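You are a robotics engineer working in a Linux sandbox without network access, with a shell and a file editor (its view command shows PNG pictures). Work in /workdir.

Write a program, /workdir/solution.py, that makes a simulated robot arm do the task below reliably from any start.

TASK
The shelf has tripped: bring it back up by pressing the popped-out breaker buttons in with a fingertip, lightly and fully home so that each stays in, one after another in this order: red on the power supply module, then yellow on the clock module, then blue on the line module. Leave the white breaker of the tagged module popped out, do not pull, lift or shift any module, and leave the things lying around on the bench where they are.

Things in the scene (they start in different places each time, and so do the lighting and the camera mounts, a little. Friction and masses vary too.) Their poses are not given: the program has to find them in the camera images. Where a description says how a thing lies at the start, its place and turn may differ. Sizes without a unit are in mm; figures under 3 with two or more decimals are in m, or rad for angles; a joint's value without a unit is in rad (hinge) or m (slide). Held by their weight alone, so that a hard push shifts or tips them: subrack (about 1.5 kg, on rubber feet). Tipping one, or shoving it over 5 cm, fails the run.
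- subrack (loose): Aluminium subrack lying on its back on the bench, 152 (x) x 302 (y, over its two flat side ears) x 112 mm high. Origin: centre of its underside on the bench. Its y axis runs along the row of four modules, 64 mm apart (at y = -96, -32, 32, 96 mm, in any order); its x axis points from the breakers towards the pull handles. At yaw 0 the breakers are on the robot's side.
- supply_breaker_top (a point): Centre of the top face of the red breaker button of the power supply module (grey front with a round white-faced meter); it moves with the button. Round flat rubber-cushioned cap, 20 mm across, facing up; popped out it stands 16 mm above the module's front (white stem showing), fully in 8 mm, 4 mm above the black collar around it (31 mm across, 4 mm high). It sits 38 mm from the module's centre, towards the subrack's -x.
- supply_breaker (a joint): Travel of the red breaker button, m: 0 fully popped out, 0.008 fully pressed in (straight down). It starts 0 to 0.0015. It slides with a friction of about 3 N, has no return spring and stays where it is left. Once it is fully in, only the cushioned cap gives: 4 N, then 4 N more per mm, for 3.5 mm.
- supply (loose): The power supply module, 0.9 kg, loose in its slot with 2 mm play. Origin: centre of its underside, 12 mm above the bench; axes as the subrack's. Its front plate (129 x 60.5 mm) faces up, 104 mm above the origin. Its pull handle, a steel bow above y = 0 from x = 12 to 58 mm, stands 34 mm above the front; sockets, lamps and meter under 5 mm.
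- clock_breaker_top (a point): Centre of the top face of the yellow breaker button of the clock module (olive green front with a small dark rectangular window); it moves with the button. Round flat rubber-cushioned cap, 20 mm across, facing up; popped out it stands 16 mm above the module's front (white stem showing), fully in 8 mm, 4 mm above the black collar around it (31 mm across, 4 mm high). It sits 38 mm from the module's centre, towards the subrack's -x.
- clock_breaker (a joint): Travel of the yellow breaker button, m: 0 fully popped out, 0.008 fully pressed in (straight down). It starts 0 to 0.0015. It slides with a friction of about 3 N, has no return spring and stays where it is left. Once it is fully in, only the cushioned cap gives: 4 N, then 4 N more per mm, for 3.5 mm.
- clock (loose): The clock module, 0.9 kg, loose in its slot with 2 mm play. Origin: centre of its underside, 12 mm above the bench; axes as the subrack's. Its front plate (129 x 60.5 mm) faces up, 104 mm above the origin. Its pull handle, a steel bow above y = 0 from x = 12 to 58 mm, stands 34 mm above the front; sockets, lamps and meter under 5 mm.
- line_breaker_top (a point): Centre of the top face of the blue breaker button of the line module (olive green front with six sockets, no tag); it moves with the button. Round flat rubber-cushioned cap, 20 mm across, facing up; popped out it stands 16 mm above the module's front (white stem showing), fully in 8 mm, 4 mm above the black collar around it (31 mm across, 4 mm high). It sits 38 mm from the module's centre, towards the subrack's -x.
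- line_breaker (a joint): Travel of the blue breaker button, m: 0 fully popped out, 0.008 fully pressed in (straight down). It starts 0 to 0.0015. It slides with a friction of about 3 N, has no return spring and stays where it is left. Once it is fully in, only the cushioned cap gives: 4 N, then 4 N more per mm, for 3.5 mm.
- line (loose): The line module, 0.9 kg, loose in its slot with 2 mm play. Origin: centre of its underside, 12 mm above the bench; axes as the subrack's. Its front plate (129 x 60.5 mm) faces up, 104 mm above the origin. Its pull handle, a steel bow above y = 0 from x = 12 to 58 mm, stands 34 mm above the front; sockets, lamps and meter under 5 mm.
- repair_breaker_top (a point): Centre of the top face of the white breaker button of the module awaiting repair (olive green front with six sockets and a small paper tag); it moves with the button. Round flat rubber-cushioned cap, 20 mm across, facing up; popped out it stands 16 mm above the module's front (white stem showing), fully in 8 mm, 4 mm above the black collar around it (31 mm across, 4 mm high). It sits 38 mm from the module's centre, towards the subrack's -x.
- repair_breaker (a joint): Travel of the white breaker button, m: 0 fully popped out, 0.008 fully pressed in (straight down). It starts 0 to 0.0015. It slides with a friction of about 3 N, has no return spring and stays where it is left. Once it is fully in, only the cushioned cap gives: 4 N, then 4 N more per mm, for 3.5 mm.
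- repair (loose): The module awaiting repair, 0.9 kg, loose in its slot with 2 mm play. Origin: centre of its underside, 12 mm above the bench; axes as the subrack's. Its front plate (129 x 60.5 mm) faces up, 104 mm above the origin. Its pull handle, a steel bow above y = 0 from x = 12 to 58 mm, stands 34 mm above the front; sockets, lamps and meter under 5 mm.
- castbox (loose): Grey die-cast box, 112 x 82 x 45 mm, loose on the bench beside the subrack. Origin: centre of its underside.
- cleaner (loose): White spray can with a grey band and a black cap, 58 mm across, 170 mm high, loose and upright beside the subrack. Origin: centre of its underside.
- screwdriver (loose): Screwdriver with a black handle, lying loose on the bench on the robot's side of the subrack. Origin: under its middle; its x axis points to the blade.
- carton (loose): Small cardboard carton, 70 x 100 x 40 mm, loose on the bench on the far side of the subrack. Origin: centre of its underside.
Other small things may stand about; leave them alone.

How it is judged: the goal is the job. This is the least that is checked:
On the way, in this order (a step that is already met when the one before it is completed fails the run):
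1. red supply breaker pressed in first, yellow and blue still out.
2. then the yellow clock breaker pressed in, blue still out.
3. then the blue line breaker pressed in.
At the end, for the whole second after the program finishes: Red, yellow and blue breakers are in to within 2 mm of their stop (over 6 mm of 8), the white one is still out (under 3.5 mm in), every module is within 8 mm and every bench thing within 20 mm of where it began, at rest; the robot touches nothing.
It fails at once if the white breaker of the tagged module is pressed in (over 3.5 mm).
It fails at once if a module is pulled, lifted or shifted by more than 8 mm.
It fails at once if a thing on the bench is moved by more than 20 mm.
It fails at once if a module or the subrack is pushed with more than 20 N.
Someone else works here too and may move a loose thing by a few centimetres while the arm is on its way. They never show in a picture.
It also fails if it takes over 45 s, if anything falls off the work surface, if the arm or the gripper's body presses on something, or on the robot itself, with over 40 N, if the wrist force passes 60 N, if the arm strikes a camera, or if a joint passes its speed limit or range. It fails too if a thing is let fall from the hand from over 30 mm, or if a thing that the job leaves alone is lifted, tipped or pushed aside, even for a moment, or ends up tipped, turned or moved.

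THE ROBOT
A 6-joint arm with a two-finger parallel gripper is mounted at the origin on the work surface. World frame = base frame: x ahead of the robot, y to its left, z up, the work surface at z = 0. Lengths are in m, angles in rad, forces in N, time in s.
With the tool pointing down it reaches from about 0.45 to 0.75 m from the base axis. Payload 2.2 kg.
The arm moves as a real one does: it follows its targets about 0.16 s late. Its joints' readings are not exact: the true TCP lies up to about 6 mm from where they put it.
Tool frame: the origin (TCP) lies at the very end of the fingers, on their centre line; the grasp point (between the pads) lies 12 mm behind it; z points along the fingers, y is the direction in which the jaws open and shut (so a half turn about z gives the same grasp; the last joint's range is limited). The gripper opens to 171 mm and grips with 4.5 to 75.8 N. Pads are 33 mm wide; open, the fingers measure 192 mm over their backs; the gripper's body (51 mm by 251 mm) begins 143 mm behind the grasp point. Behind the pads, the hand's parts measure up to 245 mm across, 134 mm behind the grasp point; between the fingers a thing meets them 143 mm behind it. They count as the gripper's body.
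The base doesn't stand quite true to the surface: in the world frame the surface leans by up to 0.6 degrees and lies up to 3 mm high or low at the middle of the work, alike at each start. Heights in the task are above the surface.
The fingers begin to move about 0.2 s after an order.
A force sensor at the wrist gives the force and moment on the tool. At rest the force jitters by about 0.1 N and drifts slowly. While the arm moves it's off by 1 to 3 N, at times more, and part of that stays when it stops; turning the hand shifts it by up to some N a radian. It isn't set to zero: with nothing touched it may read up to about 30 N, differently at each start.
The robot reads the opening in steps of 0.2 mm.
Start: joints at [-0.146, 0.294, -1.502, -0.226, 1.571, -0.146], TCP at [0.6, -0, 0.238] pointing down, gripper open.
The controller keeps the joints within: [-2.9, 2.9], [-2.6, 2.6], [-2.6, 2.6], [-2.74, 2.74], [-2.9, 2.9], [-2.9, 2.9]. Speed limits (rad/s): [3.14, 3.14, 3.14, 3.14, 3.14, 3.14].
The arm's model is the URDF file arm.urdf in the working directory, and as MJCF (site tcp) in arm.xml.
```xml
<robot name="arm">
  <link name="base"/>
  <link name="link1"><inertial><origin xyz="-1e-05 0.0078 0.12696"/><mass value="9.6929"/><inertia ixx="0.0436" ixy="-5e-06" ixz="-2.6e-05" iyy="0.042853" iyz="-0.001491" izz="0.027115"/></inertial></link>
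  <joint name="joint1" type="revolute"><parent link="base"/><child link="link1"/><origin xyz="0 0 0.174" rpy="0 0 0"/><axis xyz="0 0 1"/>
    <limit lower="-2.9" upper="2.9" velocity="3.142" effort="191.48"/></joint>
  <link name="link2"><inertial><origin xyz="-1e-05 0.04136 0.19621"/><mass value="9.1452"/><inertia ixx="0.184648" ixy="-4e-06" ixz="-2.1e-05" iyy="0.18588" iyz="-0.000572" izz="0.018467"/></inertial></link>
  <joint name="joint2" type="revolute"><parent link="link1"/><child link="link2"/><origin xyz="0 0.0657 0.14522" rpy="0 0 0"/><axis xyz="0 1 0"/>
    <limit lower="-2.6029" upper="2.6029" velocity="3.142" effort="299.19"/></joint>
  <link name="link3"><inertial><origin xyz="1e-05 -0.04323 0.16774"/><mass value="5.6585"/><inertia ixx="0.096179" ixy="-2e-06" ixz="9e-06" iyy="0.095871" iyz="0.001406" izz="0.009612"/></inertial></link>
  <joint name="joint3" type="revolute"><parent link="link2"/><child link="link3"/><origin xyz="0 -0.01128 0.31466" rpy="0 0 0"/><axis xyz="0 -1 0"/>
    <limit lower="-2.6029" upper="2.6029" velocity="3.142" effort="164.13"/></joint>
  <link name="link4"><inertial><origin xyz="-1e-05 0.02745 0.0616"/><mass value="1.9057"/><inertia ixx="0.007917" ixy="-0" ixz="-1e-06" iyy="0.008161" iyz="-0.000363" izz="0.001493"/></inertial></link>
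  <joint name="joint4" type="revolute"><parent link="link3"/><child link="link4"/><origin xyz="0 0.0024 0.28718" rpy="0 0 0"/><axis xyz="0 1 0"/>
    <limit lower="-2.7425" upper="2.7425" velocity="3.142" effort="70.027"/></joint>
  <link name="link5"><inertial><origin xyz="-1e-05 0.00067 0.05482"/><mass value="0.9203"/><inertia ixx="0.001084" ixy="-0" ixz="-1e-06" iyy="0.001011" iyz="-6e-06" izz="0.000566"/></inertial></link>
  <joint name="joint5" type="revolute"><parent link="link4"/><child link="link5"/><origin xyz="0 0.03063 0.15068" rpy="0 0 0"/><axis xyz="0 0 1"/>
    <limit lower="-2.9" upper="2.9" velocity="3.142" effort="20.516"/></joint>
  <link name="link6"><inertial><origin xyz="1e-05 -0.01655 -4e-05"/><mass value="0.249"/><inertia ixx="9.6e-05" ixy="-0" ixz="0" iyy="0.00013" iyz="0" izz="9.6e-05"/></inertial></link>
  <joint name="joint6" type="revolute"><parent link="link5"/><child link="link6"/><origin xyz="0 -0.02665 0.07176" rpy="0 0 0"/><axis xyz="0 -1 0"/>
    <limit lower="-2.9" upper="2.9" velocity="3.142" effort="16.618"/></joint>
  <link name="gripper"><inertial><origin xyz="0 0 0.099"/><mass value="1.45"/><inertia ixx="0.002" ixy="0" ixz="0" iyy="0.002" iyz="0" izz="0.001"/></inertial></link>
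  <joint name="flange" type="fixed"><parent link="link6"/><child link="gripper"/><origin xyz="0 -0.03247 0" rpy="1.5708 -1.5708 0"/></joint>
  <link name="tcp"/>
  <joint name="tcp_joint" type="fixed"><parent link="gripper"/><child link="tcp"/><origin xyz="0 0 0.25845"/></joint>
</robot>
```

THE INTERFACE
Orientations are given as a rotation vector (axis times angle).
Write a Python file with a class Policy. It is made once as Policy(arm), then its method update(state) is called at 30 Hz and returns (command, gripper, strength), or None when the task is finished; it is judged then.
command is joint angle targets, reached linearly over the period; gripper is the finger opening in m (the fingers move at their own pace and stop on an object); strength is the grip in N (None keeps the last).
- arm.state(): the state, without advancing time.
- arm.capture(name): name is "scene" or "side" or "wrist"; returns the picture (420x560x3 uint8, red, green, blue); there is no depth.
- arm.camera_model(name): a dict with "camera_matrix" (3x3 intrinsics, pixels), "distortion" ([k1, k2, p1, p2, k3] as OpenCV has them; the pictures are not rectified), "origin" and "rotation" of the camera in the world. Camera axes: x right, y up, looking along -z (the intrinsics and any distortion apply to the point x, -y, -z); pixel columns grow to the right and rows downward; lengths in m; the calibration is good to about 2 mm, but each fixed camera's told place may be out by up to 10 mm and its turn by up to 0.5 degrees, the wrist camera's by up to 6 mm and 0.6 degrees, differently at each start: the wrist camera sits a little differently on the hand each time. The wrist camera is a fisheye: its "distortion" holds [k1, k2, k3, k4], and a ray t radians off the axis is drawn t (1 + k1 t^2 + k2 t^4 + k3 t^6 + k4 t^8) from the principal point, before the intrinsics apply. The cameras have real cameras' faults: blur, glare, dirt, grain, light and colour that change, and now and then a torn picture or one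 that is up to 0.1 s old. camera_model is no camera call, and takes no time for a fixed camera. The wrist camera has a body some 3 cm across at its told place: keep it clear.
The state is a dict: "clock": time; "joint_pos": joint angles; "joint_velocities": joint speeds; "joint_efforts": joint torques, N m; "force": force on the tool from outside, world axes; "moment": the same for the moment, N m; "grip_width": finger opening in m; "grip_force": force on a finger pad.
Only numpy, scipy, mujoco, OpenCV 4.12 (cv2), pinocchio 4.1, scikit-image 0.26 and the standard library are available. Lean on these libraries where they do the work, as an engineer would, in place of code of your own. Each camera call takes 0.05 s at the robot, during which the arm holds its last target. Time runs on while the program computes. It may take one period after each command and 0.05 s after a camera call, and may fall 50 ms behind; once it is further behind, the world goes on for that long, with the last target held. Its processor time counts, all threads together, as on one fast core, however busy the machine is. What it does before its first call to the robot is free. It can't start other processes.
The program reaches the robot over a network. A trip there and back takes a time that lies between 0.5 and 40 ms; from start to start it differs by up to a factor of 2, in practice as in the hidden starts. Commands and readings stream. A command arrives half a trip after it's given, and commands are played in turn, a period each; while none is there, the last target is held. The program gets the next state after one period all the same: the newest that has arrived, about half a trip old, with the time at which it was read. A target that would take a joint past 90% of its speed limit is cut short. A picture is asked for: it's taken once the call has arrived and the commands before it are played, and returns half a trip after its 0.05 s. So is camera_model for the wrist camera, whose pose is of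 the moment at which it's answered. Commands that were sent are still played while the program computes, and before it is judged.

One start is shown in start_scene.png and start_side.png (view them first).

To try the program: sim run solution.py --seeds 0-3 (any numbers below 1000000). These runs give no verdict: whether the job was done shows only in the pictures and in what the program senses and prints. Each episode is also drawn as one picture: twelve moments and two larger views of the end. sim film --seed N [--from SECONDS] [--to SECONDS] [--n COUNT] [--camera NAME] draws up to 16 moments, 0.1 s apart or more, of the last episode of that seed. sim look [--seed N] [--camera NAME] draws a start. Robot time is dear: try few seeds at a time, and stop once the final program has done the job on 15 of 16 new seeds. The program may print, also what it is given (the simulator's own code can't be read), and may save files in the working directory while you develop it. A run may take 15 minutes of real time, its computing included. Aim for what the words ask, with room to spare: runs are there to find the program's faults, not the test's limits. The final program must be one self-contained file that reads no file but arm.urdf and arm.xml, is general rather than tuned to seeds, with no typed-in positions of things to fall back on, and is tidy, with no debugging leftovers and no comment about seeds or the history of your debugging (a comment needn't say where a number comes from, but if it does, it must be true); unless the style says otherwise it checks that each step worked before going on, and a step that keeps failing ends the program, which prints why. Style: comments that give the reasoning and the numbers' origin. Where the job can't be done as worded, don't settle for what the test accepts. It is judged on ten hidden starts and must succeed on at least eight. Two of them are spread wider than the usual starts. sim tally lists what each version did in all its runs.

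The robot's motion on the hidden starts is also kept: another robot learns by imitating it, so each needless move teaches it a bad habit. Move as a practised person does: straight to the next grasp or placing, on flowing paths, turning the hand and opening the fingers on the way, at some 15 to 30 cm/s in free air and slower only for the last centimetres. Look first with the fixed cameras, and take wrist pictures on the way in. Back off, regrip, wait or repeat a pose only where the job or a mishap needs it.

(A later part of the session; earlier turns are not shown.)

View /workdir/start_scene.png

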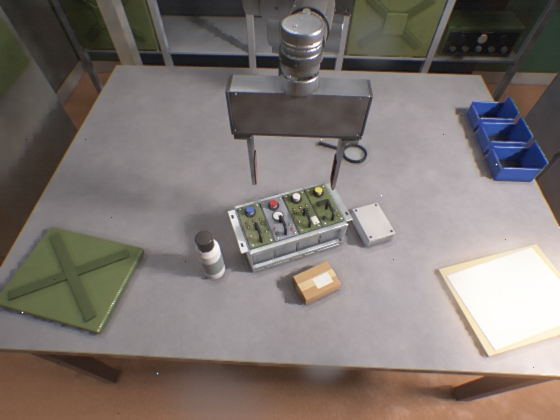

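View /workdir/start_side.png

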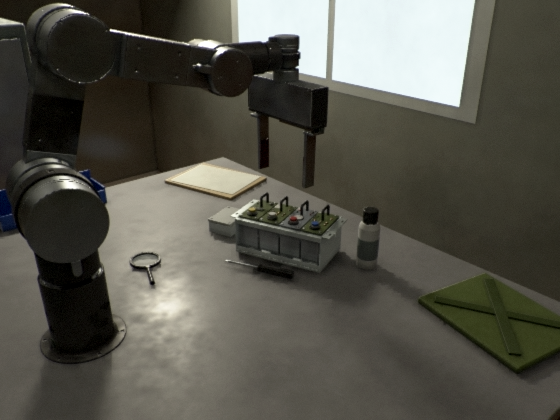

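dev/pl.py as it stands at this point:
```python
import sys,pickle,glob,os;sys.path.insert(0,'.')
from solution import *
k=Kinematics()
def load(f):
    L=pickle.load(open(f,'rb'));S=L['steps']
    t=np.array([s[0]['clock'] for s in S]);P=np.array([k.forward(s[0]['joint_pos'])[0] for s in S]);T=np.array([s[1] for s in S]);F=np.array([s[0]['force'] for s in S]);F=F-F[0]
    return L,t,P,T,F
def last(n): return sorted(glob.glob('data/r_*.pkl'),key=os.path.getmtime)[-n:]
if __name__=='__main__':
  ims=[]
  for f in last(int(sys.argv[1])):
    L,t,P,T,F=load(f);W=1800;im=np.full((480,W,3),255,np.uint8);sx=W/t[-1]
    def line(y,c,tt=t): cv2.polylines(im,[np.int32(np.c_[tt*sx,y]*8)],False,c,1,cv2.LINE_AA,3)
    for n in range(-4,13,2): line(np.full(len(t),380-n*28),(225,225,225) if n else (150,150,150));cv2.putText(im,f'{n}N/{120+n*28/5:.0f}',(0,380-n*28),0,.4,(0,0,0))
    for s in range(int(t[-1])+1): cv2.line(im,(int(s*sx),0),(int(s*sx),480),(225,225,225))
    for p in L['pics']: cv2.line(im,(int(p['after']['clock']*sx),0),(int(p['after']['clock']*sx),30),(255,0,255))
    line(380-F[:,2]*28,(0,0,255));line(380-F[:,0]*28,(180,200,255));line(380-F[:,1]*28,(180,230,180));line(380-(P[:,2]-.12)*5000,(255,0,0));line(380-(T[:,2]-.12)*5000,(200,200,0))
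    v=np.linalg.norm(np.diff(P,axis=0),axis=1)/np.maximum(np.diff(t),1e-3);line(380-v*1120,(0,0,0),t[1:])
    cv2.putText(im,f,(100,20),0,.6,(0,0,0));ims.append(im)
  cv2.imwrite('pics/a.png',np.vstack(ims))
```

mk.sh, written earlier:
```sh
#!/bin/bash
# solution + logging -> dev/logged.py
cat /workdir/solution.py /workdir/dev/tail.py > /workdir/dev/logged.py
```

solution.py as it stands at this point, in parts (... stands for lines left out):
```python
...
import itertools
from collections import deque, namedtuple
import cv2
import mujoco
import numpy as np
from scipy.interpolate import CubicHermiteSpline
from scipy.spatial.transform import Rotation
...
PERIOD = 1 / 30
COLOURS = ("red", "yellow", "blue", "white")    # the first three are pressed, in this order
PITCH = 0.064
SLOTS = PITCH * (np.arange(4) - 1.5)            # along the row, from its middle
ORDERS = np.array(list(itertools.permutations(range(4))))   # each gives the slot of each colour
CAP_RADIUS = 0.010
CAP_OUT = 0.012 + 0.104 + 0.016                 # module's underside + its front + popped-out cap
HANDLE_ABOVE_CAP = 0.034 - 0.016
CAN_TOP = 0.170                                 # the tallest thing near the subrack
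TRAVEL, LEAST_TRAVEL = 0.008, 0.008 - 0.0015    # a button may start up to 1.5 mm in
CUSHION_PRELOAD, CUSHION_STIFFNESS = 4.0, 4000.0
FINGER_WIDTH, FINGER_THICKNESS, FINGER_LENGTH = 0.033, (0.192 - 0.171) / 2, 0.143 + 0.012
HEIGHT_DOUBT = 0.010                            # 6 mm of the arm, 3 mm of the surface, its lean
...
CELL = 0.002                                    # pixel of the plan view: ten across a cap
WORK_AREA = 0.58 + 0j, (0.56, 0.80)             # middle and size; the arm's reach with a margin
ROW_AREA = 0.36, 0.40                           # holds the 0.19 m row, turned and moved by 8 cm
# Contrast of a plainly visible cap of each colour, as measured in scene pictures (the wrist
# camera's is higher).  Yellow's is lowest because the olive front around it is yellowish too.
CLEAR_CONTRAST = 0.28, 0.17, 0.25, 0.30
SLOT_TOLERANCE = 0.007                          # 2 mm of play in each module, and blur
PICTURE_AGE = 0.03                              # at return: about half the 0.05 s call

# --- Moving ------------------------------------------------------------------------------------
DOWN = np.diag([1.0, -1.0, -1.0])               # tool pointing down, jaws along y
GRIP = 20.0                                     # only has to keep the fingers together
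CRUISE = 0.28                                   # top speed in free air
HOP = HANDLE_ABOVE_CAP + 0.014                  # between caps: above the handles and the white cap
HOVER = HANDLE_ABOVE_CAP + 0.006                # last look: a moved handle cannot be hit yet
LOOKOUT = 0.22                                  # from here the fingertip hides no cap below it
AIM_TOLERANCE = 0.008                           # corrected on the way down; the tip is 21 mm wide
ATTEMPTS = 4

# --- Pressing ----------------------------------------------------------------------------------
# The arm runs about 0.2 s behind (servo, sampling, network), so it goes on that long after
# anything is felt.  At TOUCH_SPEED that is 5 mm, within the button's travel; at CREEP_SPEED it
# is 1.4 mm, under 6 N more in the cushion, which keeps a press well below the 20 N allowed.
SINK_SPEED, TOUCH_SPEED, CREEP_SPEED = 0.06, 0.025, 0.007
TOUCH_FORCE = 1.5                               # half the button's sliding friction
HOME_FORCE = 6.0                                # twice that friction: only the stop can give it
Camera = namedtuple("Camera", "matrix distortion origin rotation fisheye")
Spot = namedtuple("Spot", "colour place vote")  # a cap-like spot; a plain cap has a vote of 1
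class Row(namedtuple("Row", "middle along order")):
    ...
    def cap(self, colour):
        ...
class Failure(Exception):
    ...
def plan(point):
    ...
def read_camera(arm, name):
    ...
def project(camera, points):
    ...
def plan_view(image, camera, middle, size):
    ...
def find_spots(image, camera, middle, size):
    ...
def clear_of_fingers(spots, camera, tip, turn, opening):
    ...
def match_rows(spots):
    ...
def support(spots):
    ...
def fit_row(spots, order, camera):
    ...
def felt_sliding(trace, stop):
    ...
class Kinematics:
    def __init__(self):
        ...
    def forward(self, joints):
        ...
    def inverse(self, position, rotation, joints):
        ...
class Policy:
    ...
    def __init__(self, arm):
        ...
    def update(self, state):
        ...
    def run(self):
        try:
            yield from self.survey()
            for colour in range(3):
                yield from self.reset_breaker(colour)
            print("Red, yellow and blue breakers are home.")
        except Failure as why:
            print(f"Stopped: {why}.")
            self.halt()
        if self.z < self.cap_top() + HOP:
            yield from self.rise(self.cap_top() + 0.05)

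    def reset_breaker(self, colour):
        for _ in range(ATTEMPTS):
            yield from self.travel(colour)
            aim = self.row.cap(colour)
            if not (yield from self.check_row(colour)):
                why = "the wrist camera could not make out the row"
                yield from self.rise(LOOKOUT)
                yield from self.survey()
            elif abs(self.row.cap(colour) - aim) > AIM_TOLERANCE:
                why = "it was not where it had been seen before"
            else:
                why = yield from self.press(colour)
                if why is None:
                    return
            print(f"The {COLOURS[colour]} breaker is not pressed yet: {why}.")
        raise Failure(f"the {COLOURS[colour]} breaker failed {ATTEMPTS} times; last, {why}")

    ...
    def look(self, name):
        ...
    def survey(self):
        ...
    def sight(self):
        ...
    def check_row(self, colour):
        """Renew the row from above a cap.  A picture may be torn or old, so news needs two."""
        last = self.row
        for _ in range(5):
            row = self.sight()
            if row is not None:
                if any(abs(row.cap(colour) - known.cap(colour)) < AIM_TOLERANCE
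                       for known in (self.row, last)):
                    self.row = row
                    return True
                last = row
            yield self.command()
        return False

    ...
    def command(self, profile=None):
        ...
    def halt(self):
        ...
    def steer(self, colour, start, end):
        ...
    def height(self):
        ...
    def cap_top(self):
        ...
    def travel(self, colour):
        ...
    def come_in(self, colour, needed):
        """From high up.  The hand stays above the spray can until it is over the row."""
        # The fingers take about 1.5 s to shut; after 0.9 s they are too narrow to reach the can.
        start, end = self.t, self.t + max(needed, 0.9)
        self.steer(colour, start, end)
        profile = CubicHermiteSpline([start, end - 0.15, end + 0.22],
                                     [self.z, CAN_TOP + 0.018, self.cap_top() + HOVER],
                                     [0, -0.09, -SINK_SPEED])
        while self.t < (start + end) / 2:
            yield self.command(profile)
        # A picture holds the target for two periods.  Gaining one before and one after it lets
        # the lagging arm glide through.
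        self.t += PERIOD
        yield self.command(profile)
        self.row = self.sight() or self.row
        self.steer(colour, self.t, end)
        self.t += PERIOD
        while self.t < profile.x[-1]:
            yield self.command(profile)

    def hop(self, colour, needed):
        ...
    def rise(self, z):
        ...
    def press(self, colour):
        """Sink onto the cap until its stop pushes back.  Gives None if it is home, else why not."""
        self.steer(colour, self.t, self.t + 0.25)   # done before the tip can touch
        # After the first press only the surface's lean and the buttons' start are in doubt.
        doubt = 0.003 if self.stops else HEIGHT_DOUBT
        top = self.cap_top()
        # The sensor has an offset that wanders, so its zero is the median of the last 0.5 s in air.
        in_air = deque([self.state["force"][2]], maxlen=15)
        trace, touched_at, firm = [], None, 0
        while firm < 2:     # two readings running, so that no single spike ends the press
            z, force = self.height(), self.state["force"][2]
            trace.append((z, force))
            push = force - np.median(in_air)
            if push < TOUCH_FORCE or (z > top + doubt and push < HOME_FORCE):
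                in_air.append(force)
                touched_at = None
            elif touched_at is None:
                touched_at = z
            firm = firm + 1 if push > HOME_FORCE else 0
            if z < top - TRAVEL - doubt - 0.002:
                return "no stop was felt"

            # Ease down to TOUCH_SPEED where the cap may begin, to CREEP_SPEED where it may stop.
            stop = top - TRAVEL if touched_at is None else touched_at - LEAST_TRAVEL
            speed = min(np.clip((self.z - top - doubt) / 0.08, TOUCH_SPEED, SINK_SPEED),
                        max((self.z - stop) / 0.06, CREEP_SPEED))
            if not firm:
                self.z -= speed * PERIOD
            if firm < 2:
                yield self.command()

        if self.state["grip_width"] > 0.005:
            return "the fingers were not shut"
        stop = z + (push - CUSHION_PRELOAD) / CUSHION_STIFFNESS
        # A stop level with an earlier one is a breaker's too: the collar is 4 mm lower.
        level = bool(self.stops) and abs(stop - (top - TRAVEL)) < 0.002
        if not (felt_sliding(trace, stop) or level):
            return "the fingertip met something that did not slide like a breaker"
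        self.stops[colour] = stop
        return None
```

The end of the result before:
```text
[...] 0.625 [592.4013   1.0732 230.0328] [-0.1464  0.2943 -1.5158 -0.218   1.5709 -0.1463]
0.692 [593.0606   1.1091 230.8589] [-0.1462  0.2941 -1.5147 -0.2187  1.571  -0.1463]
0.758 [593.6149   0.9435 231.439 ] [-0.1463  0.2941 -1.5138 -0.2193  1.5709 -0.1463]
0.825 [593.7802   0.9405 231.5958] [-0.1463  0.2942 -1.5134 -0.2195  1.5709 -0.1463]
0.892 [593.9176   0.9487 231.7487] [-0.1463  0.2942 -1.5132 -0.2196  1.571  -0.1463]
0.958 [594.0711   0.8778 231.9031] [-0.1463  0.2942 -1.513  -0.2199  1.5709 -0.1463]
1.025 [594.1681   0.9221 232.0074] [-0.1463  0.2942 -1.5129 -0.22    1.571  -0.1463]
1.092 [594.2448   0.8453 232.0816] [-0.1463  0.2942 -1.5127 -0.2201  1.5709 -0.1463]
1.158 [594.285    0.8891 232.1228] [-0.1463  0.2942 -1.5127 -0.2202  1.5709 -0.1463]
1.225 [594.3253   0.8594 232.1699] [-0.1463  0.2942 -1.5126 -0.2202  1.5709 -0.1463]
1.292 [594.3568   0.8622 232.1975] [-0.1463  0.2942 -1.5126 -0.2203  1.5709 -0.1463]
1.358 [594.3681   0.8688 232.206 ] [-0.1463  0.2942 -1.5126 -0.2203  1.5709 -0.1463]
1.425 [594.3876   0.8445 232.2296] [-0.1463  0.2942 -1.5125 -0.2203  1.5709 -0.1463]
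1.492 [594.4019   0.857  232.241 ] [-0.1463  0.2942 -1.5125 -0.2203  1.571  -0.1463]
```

```bash
cd /workdir; python - <<'E'
s=open('solution.py').read()
def rep(a,b):
    global s
    assert s.count(a)==1,a
    s=s.replace(a,b)
rep("""PICTURE_AGE = 0.03                              # at return: about half the 0.05 s call
""","""PICTURE_AGE = 0.05                              # a picture is of the start of its 0.05 s call
AGREEMENT = 0.008                               # two sound looks at an unmoved cap differ by less
""")
rep("""AIM_TOLERANCE = 0.008                           # corrected on the way down; the tip is 21 mm wide
""","""MOST_STEERING = 0.018                           # on the way down; the tip has 29 mm to the handle
""")
rep("aim) > AIM_TOLERANCE","aim) > MOST_STEERING")
rep("< AIM_TOLERANCE","< AGREEMENT")
rep("""        while self.t < (start + end) / 2:
""","""        while self.t < end - 0.35:  # late, for a close view, but in time to bend the course
""")
rep("""        self.steer(colour, self.t, end)
""","""        self.steer(colour, self.t, end + 0.05)
""")
rep("self.t + 0.25)   # done","self.t + 0.3)    # done")
open('solution.py','w').write(s)
E
dev/mk.sh
# fault injection: A = row seems 35 mm off until hover; B = blank pictures at hover; C = first press lands 24 mm beside the cap
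cat dev/logged.py - > dev/fA.py <<'E'
_L=Policy
class Policy(_L):
    n=0; blank=0; miss=0
    def sight(s):
        r=super().sight(); s.n+=1
        if s.n==1 and r: r=r._replace(middle=r.middle-0.02+0.028j)
        if len(s.stops)==1 and s.blank<5: s.blank+=1; return None
        return r
    def press(s,c):
        if c==2 and not s.miss:
            s.miss=1; s.row=s.row._replace(middle=s.row.middle-0.029*s.row.along/1j)
        return (yield from super().press(c))
E
sim run dev/fA.py --seeds 40; python dev/pl.py 1
```

View /workdir/pics/a.png

```text
seed 40: ran (15.88 s)
  peaks (forces smoothed over 0.04 s; joint_speed as a share of its limit): {'wrist_N': 16.15, 'joint_speed': 0.28}
  printed:
    0.11 scene [2 1 0 3] [(0, 1.0), (1, 1.0), (2, 1.0), (3, 1.0)] [499.9 -14.8j 471.4 -72.1j 443. -129.4j] 33ms
    0.78 wrist [2 1 0 3] [(0, 1.0), (3, 1.0)] [495.  -14.6j 467.1 -72.2j 439.2-129.8j] 11ms
    1.31 wrist [2 1 0 3] [(0, 1.0), (1, 1.0), (2, 1.0), (3, 1.0)] [495.9 -14.5j 467.1 -71.7j 438.2-128.8j] 11ms
    1.41 wrist [2 1 0 3] [(0, 1.0), (1, 1.0), (2, 1.0), (3, 1.0)] [495.3 -14.8j 466.5 -71.9j 437.7-129.1j] 11ms
    The red breaker is not pressed yet: it was not where it had been seen before.
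    2.20 wrist [2 1 0 3] [(1, 1.0), (2, 1.0), (3, 1.0)] [495.9 -14.7j 467.2 -71.9j 438.5-129.1j] 8ms
       slide 2.8 N (n=4,28) stop 121.1
    4.59 wrist [2 1 0 3] [(0, 1.0), (2, 1.0), (3, 1.0)] [495.4 -14.3j 466.7 -71.5j 438. -128.7j] 11ms
    4.68 wrist [2 1 0 3] [(0, 1.0), (2, 1.0), (3, 1.0)] [495.9 -14.2j 467.2 -71.4j 438.4-128.6j] 13ms
    4.78 wrist [2 1 0 3] [(0, 1.0), (2, 1.0), (3, 1.0)] [495.8 -14.j  467.  -71.2j 438.3-128.4j] 11ms
    4.87 wrist [2 1 0 3] [(0, 1.0), (2, 1.0), (3, 1.0)] [496.2 -14.1j 467.5 -71.3j 438.8-128.5j] 10ms
    4.96 wrist [2 1 0 3] [(0, 1.0), (2, 1.0), (3, 1.0)] [495.8 -14.j  467.1 -71.2j 438.3-128.3j] 9ms
    5.75 scene [2 1 0 3] [(0, 1.0), (1, 1.0), (2, 1.0), (3, 1.0)] [499.8 -14.3j 471.  -71.5j 442.3-128.7j] 32ms
    The yellow breaker is not pressed yet: the wrist camera could not make out the row.
    6.42 wrist [2 1 0 3] [(0, 1.0), (2, 1.0), (3, 1.0)] [495.6 -13.7j 466.9 -70.8j 438.2-128.j ] 9ms
    6.95 wrist [2 1 0 3] [(0, 1.0), (2, 1.0), (3, 1.0)] [496.1 -14.j  467.4 -71.2j 438.8-128.4j] 13ms
       slide 2.7 N (n=3,20) stop 121.1
    9.05 wrist [2 1 0 3] [(0, 1.0), (1, 1.0), (3, 1.0)] [495.7 -16.5j 467.3 -73.9j 439. -131.2j] 8ms
       slide -0.0 N (n=4,23) stop 118.3
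    The blue breaker is not pressed yet: the fingertip met something that did not slide like a breaker.
    11.65 wrist [2 1 0 3] [(0, 1.0), (1, 1.0), (2, 1.0), (3, 1.0)] [496.4 -14.7j 467.5 -71.8j 438.6-128.9j] 9ms
    11.75 wrist [2 1 0 3] [(0, 1.0), (1, 1.0), (2, 1.0), (3, 1.0)] [495.4 -13.9j 466.5 -71.j  437.6-128.1j] 8ms
    The blue breaker is not pressed yet: it was not where it had been seen before.
    12.54 wrist [2 1 0 3] [(0, 1.0), (1, 1.0), (3, 1.0)] [496.5 -16.3j 468.2 -73.7j 439.9-131.1j] 8ms
       slide 2.8 N (n=3,20) stop 121.2
    Red, yellow and blue breakers are home.
    log 2.2287 {0: 121.1, 1: 121.1, 2: 121.2}
seed 40 drawn, picture: /workdir/pics/film_10_40.png
1 run
```

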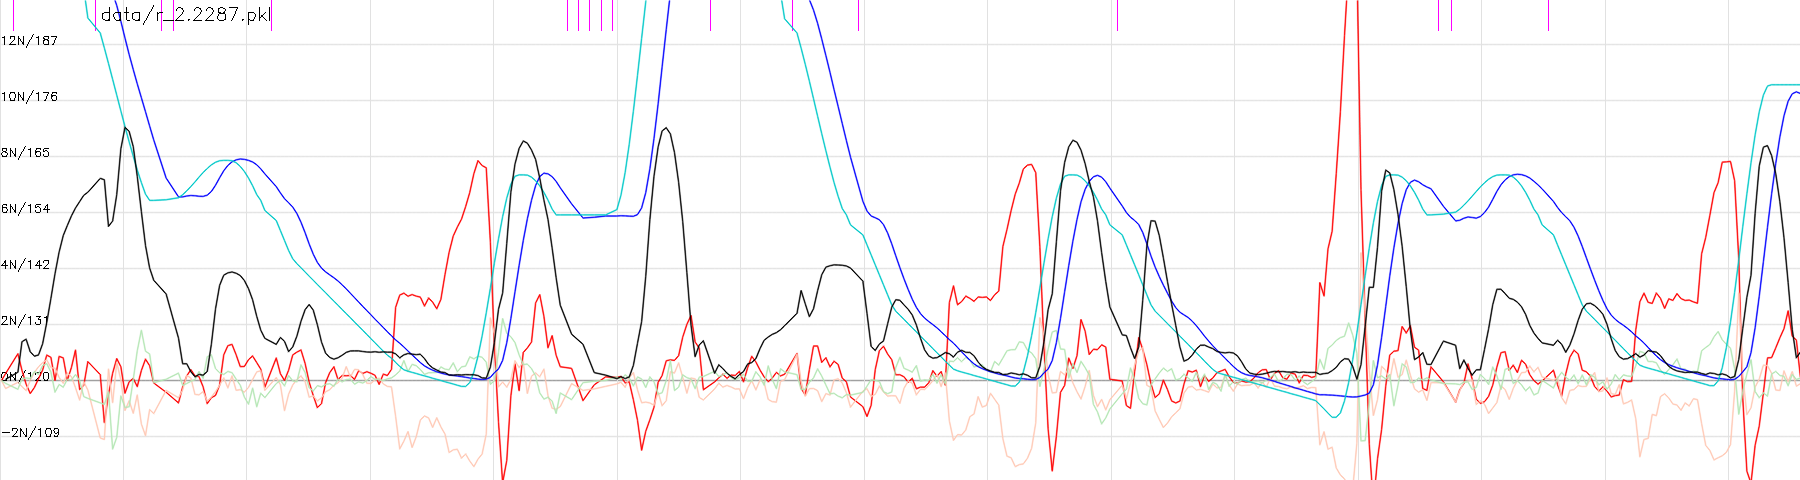

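```bash
cd /workdir; python - <<'E'
s=open('solution.py').read()
def rep(a,b):
    global s
    assert s.count(a)==1,a
    s=s.replace(a,b)
rep("""            if z < top - TRAVEL - doubt - 0.002:
""","""            # Give up on a missed cap early: collar and front plate are hard, unlike the cushion.
            if touched_at is None and z < top - max(doubt, TRAVEL) - 0.0015:
                return "the fingertip did not meet the cap"
            if z < top - TRAVEL - doubt - 0.002:
""")
rep("""        self.stops[colour] = stop
""","""        self.stops[colour] = stop
        print(f"The {COLOURS[colour]} breaker is home: "
              f"{push:.1f} N against its stop, at a height of {1000 * stop:.1f} mm.")
""")
rep("""            print("Red, yellow and blue breakers are home.")
""","")
open('solution.py','w').write(s)
E
dev/mk.sh; cat dev/logged.py - > dev/fA.py <<'E'
_L=Policy
class Policy(_L):
    miss=set()
    def press(s,c):
        if c!=1 and c not in s.miss:
            s.miss.add(c); s.row=s.row._replace(middle=s.row.middle-0.029*s.row.along/1j)
        return (yield from super().press(c))
E
sim run dev/fA.py --seeds 41 | grep -v wrist.\\[; sim run dev/logged.py --seeds 100-103; python dev/pl.py 4
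```

View /workdir/pics/a.png

```text
seed 41: ran (12.62 s)
  peaks (forces smoothed over 0.04 s; joint_speed as a share of its limit): {'wrist_N': 8.69, 'joint_speed': 0.23}
  printed:
    0.10 scene [0 2 1 3] [(0, 1.0), (1, 1.0), (2, 1.0), (3, 1.0)] [522.  +44.5j 486.1+167.3j 504.1+105.9j] 36ms
    The red breaker is not pressed yet: the fingertip did not meet the cap.
    The red breaker is not pressed yet: it was not where it had been seen before.
       slide 2.7 N (n=4,28) stop 121.2
    The red breaker is home: 6.5 N against its stop, at a height of 121.2 mm.
       slide 2.9 N (n=3,18) stop 122.1
    The yellow breaker is home: 7.4 N against its stop, at a height of 122.1 mm.
       slide 3.1 N (n=3,21) stop 121.1
    The blue breaker is home: 6.6 N against its stop, at a height of 121.1 mm.
    log 6.3404 {0: 121.2, 1: 122.1, 2: 121.1}
seed 41 drawn, picture: /workdir/pics/film_11_41.png
1 run
seed 100: ran (9.67 s)
  peaks (forces smoothed over 0.04 s; joint_speed as a share of its limit): {'wrist_N': 7.71, 'joint_speed': 0.17}
  printed:
    0.10 scene [1 0 3 2] [(0, 1.0), (1, 1.0), (2, 1.0), (3, 1.0)] [586.2 -78.5j 563. -138.1j 632.6 +40.8j] 39ms
    0.76 wrist [1 0 3 2] [(0, 1.0), (2, 1.0), (3, 1.0)] [579.4 -76.5j 556.8-136.4j 624.6 +43.3j] 10ms
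    1.29 wrist [1 0 3 2] [(0, 1.0), (1, 1.0), (2, 1.0), (3, 1.0)] [580.8 -75.9j 558.3-135.8j 625.7 +44.j ] 11ms
       slide 3.0 N (n=5,29) stop 120.1
    The red breaker is home: 6.7 N against its stop, at a height of 120.1 mm.
    3.79 wrist [1 0 3 2] [(0, 1.0), (2, 1.0), (3, 1.0)] [580.5 -74.9j 557.9-134.8j 625.6 +44.9j] 11ms
       slide 2.6 N (n=4,20) stop 119.9
    The yellow breaker is home: 6.7 N against its stop, at a height of 119.9 mm.
    6.46 wrist [1 0 3 2] [(0, 0.6), (1, 1.0), (3, 1.0)] [579.6 -77.2j 557.6-137.3j 623.6 +43.j ] 10ms
       slide 3.0 N (n=4,20) stop 120.3
    The blue breaker is home: 6.7 N against its stop, at a height of 120.3 mm.
    log 15.4768 {0: 120.1, 1: 119.9, 2: 120.3}
seed 101: ran (9.36 s)
  peaks (forces smoothed over 0.04 s; joint_speed as a share of its limit): {'wrist_N': 7.99, 'joint_speed': 0.17}
  printed:
    0.11 scene [1 3 2 0] [(0, 1.0), (1, 1.0), (2, 1.0), (3, 1.0)] [621.4 +43.9j 595.4+169.3j 608.4+106.6j] 40ms
    0.77 wrist [1 3 2 0] [(0, 1.0), (1, 1.0), (3, 1.0)] [608.8 +45.j  582.2+170.2j 595.5+107.6j] 9ms
    1.29 wrist [1 3 2 0] [(0, 1.0), (1, 1.0), (2, 1.0), (3, 1.0)] [609.6 +44.9j 582.6+170.j  596.1+107.4j] 9ms
       slide 2.7 N (n=4,29) stop 120.4
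    The red breaker is home: 6.6 N against its stop, at a height of 120.4 mm.
    3.95 wrist [1 3 2 0] [(0, 1.0), (2, 1.0), (3, 1.0)] [611.2 +42.5j 585.8+168.j  598.5+105.2j] 9ms
       slide 2.9 N (n=4,19) stop 121.3
    The yellow breaker is home: 7.0 N against its stop, at a height of 121.3 mm.
    6.05 wrist [1 3 2 0] [(0, 1.0), (1, 1.0), (3, 1.0)] [611.  +44.j  584.4+169.3j 597.7+106.6j] 10ms
       slide 3.1 N (n=4,20) stop 120.7
    The blue breaker is home: 6.7 N against its stop, at a height of 120.7 mm.
    log 13.9020 {0: 120.4, 1: 121.3, 2: 120.7}
seed 102: ran (9.32 s)
  peaks (forces smoothed over 0.04 s; joint_speed as a share of its limit): {'wrist_N': 8.1, 'joint_speed': 0.18}
  printed:
    0.11 scene [0 1 3 2] [(0, 1.0), (1, 1.0), (2, 1.0), (3, 1.0)] [572.7-114.1j 576.5 -50.2j 584.  +77.6j] 41ms
    0.78 wrist [0 1 3 2] [(0, 1.0), (1, 1.0), (2, 0.7)] [575.4-110.5j 579.2 -46.6j 586.9 +81.2j] 8ms
    1.31 wrist [0 1 3 2] [(0, 1.0), (1, 1.0), (2, 0.4), (3, 0.7)] [575.7-108.7j 579.6 -44.8j 587.4 +82.9j] 12ms
       slide 2.8 N (n=4,29) stop 120.1
    The red breaker is home: 6.5 N against its stop, at a height of 120.1 mm.
    3.81 wrist [0 1 3 2] [(0, 1.0), (2, 0.7), (3, 1.0)] [576.5-109.2j 580.6 -45.4j 588.6 +82.4j] 9ms
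       slide 2.6 N (n=3,20) stop 120.3
    The yellow breaker is home: 6.8 N against its stop, at a height of 120.3 mm.
    6.11 wrist [0 1 3 2] [(0, 1.0), (1, 1.0), (3, 1.0)] [577.7-110.3j 580.8 -46.4j 586.9 +81.5j] 10ms
       slide 3.3 N (n=4,19) stop 120.9
    The blue breaker is home: 6.8 N against its stop, at a height of 120.9 mm.
    log 13.4665 {0: 120.1, 1: 120.3, 2: 120.9}
seed 103: ran (9.54 s)
  peaks (forces smoothed over 0.04 s; joint_speed as a share of its limit): {'wrist_N': 7.89, 'joint_speed': 0.23}
  printed:
    0.10 scene [0 2 1 3] [(0, 1.0), (1, 1.0), (2, 1.0), (3, 1.0)] [448.7-216.1j 489.2 -94.6j 468.9-155.3j] 41ms
    1.26 wrist [0 2 1 3] [(1, 1.0), (2, 1.0), (3, 1.0)] [439.1-205.8j 479.2 -84.2j 459.1-145.j ] 8ms
    1.78 wrist [0 2 1 3] [(1, 1.0), (2, 1.0), (3, 1.0)] [439.4-207.3j 480.3 -86.j  459.9-146.6j] 12ms
       slide 3.0 N (n=5,29) stop 120.7
    The red breaker is home: 6.6 N against its stop, at a height of 120.7 mm.
    4.38 wrist [0 2 1 3] [(0, 1.0), (2, 1.0), (3, 1.0)] [439.1-206.3j 480.  -85.1j 459.6-145.7j] 11ms
       slide 3.1 N (n=4,19) stop 121.0
    The yellow breaker is home: 6.7 N against its stop, at a height of 121.0 mm.
    6.40 wrist [0 2 1 3] [(0, 1.0), (1, 1.0), (3, 1.0)] [439.1-206.9j 479.6 -85.5j 459.3-146.2j] 11ms
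       slide 2.9 N (n=3,20) stop 120.8
    The blue breaker is home: 6.5 N against its stop, at a height of 120.8 mm.
    log 3.0090 {0: 120.7, 1: 121.0, 2: 120.8}
seed 100 drawn, picture: /workdir/pics/film_15_100.png
seed 101 drawn, picture: /workdir/pics/film_15_101.png
seed 102 drawn, picture: /workdir/pics/film_15_102.png
seed 103 drawn, picture: /workdir/pics/film_15_103.png
4 run
```

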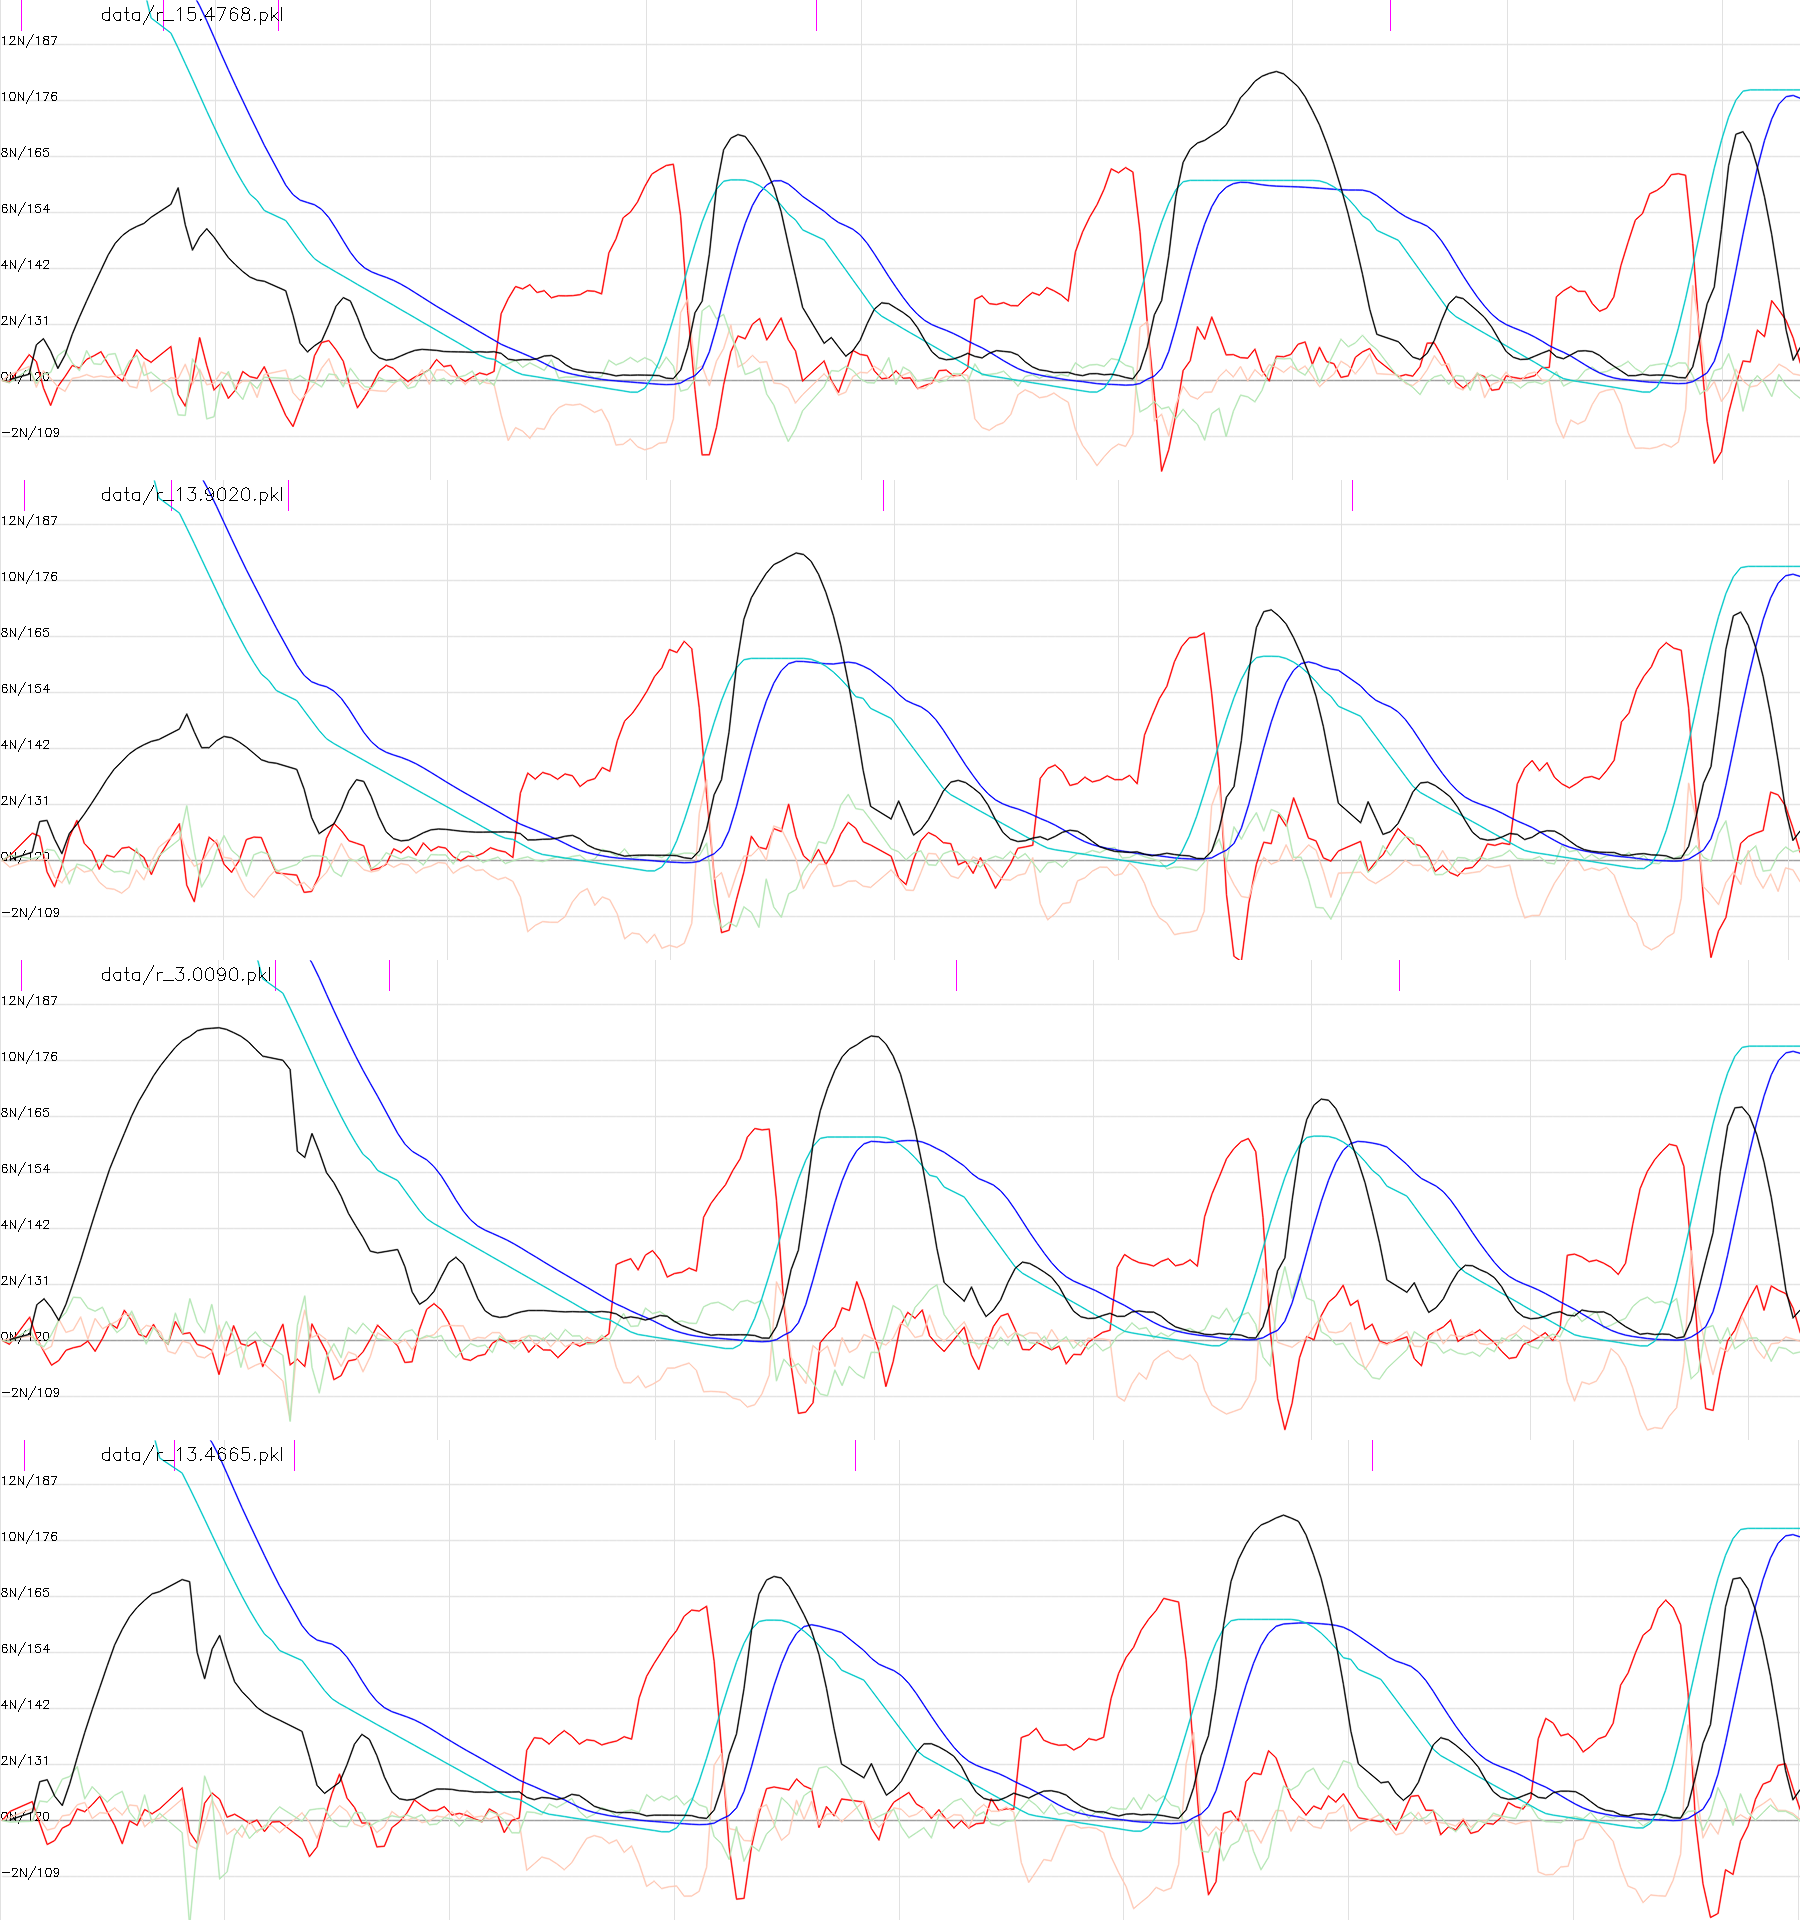

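```bash
cd /workdir; python - <<'E'
import sys;sys.path.insert(0,'dev')
from pl import *
rows=[]
for f in last(5):
    L=load(f)[0];W=[p for p in L['pics'] if p['name']=='wrist'][-3:];r=[]
    for c,p in enumerate(W):
        im=cv2.resize(p['im'][110:330],None,fx=1.1,fy=1.1);cam=Camera(*p['camera'])
        tip,turn=k.forward(p['after']['joint_pos']-.05*p['after']['joint_velocities'])
        for u,v in project(cam,tip+np.array([[.0165,-.0105,0],[.0165,.0105,0]])@turn.T).reshape(-1,2): cv2.circle(im,(round(u*1.1),round((v-110)*1.1)),2,(0,255,255),-1)
        cv2.putText(im,f[5:],(5,15),0,.5,(255,255,0));r.append(im)
    rows.append(np.hstack(r))
cv2.imwrite('pics/a.png',np.vstack(rows)[:,:,::-1])
E
sim film --seed 103 --from 2.4 --to 8.4 --n 12 --camera side
```

View /workdir/pics/a.png

View /workdir/pics/film_15_103.png

```text
picture: /workdir/pics/part_0_103.png
```

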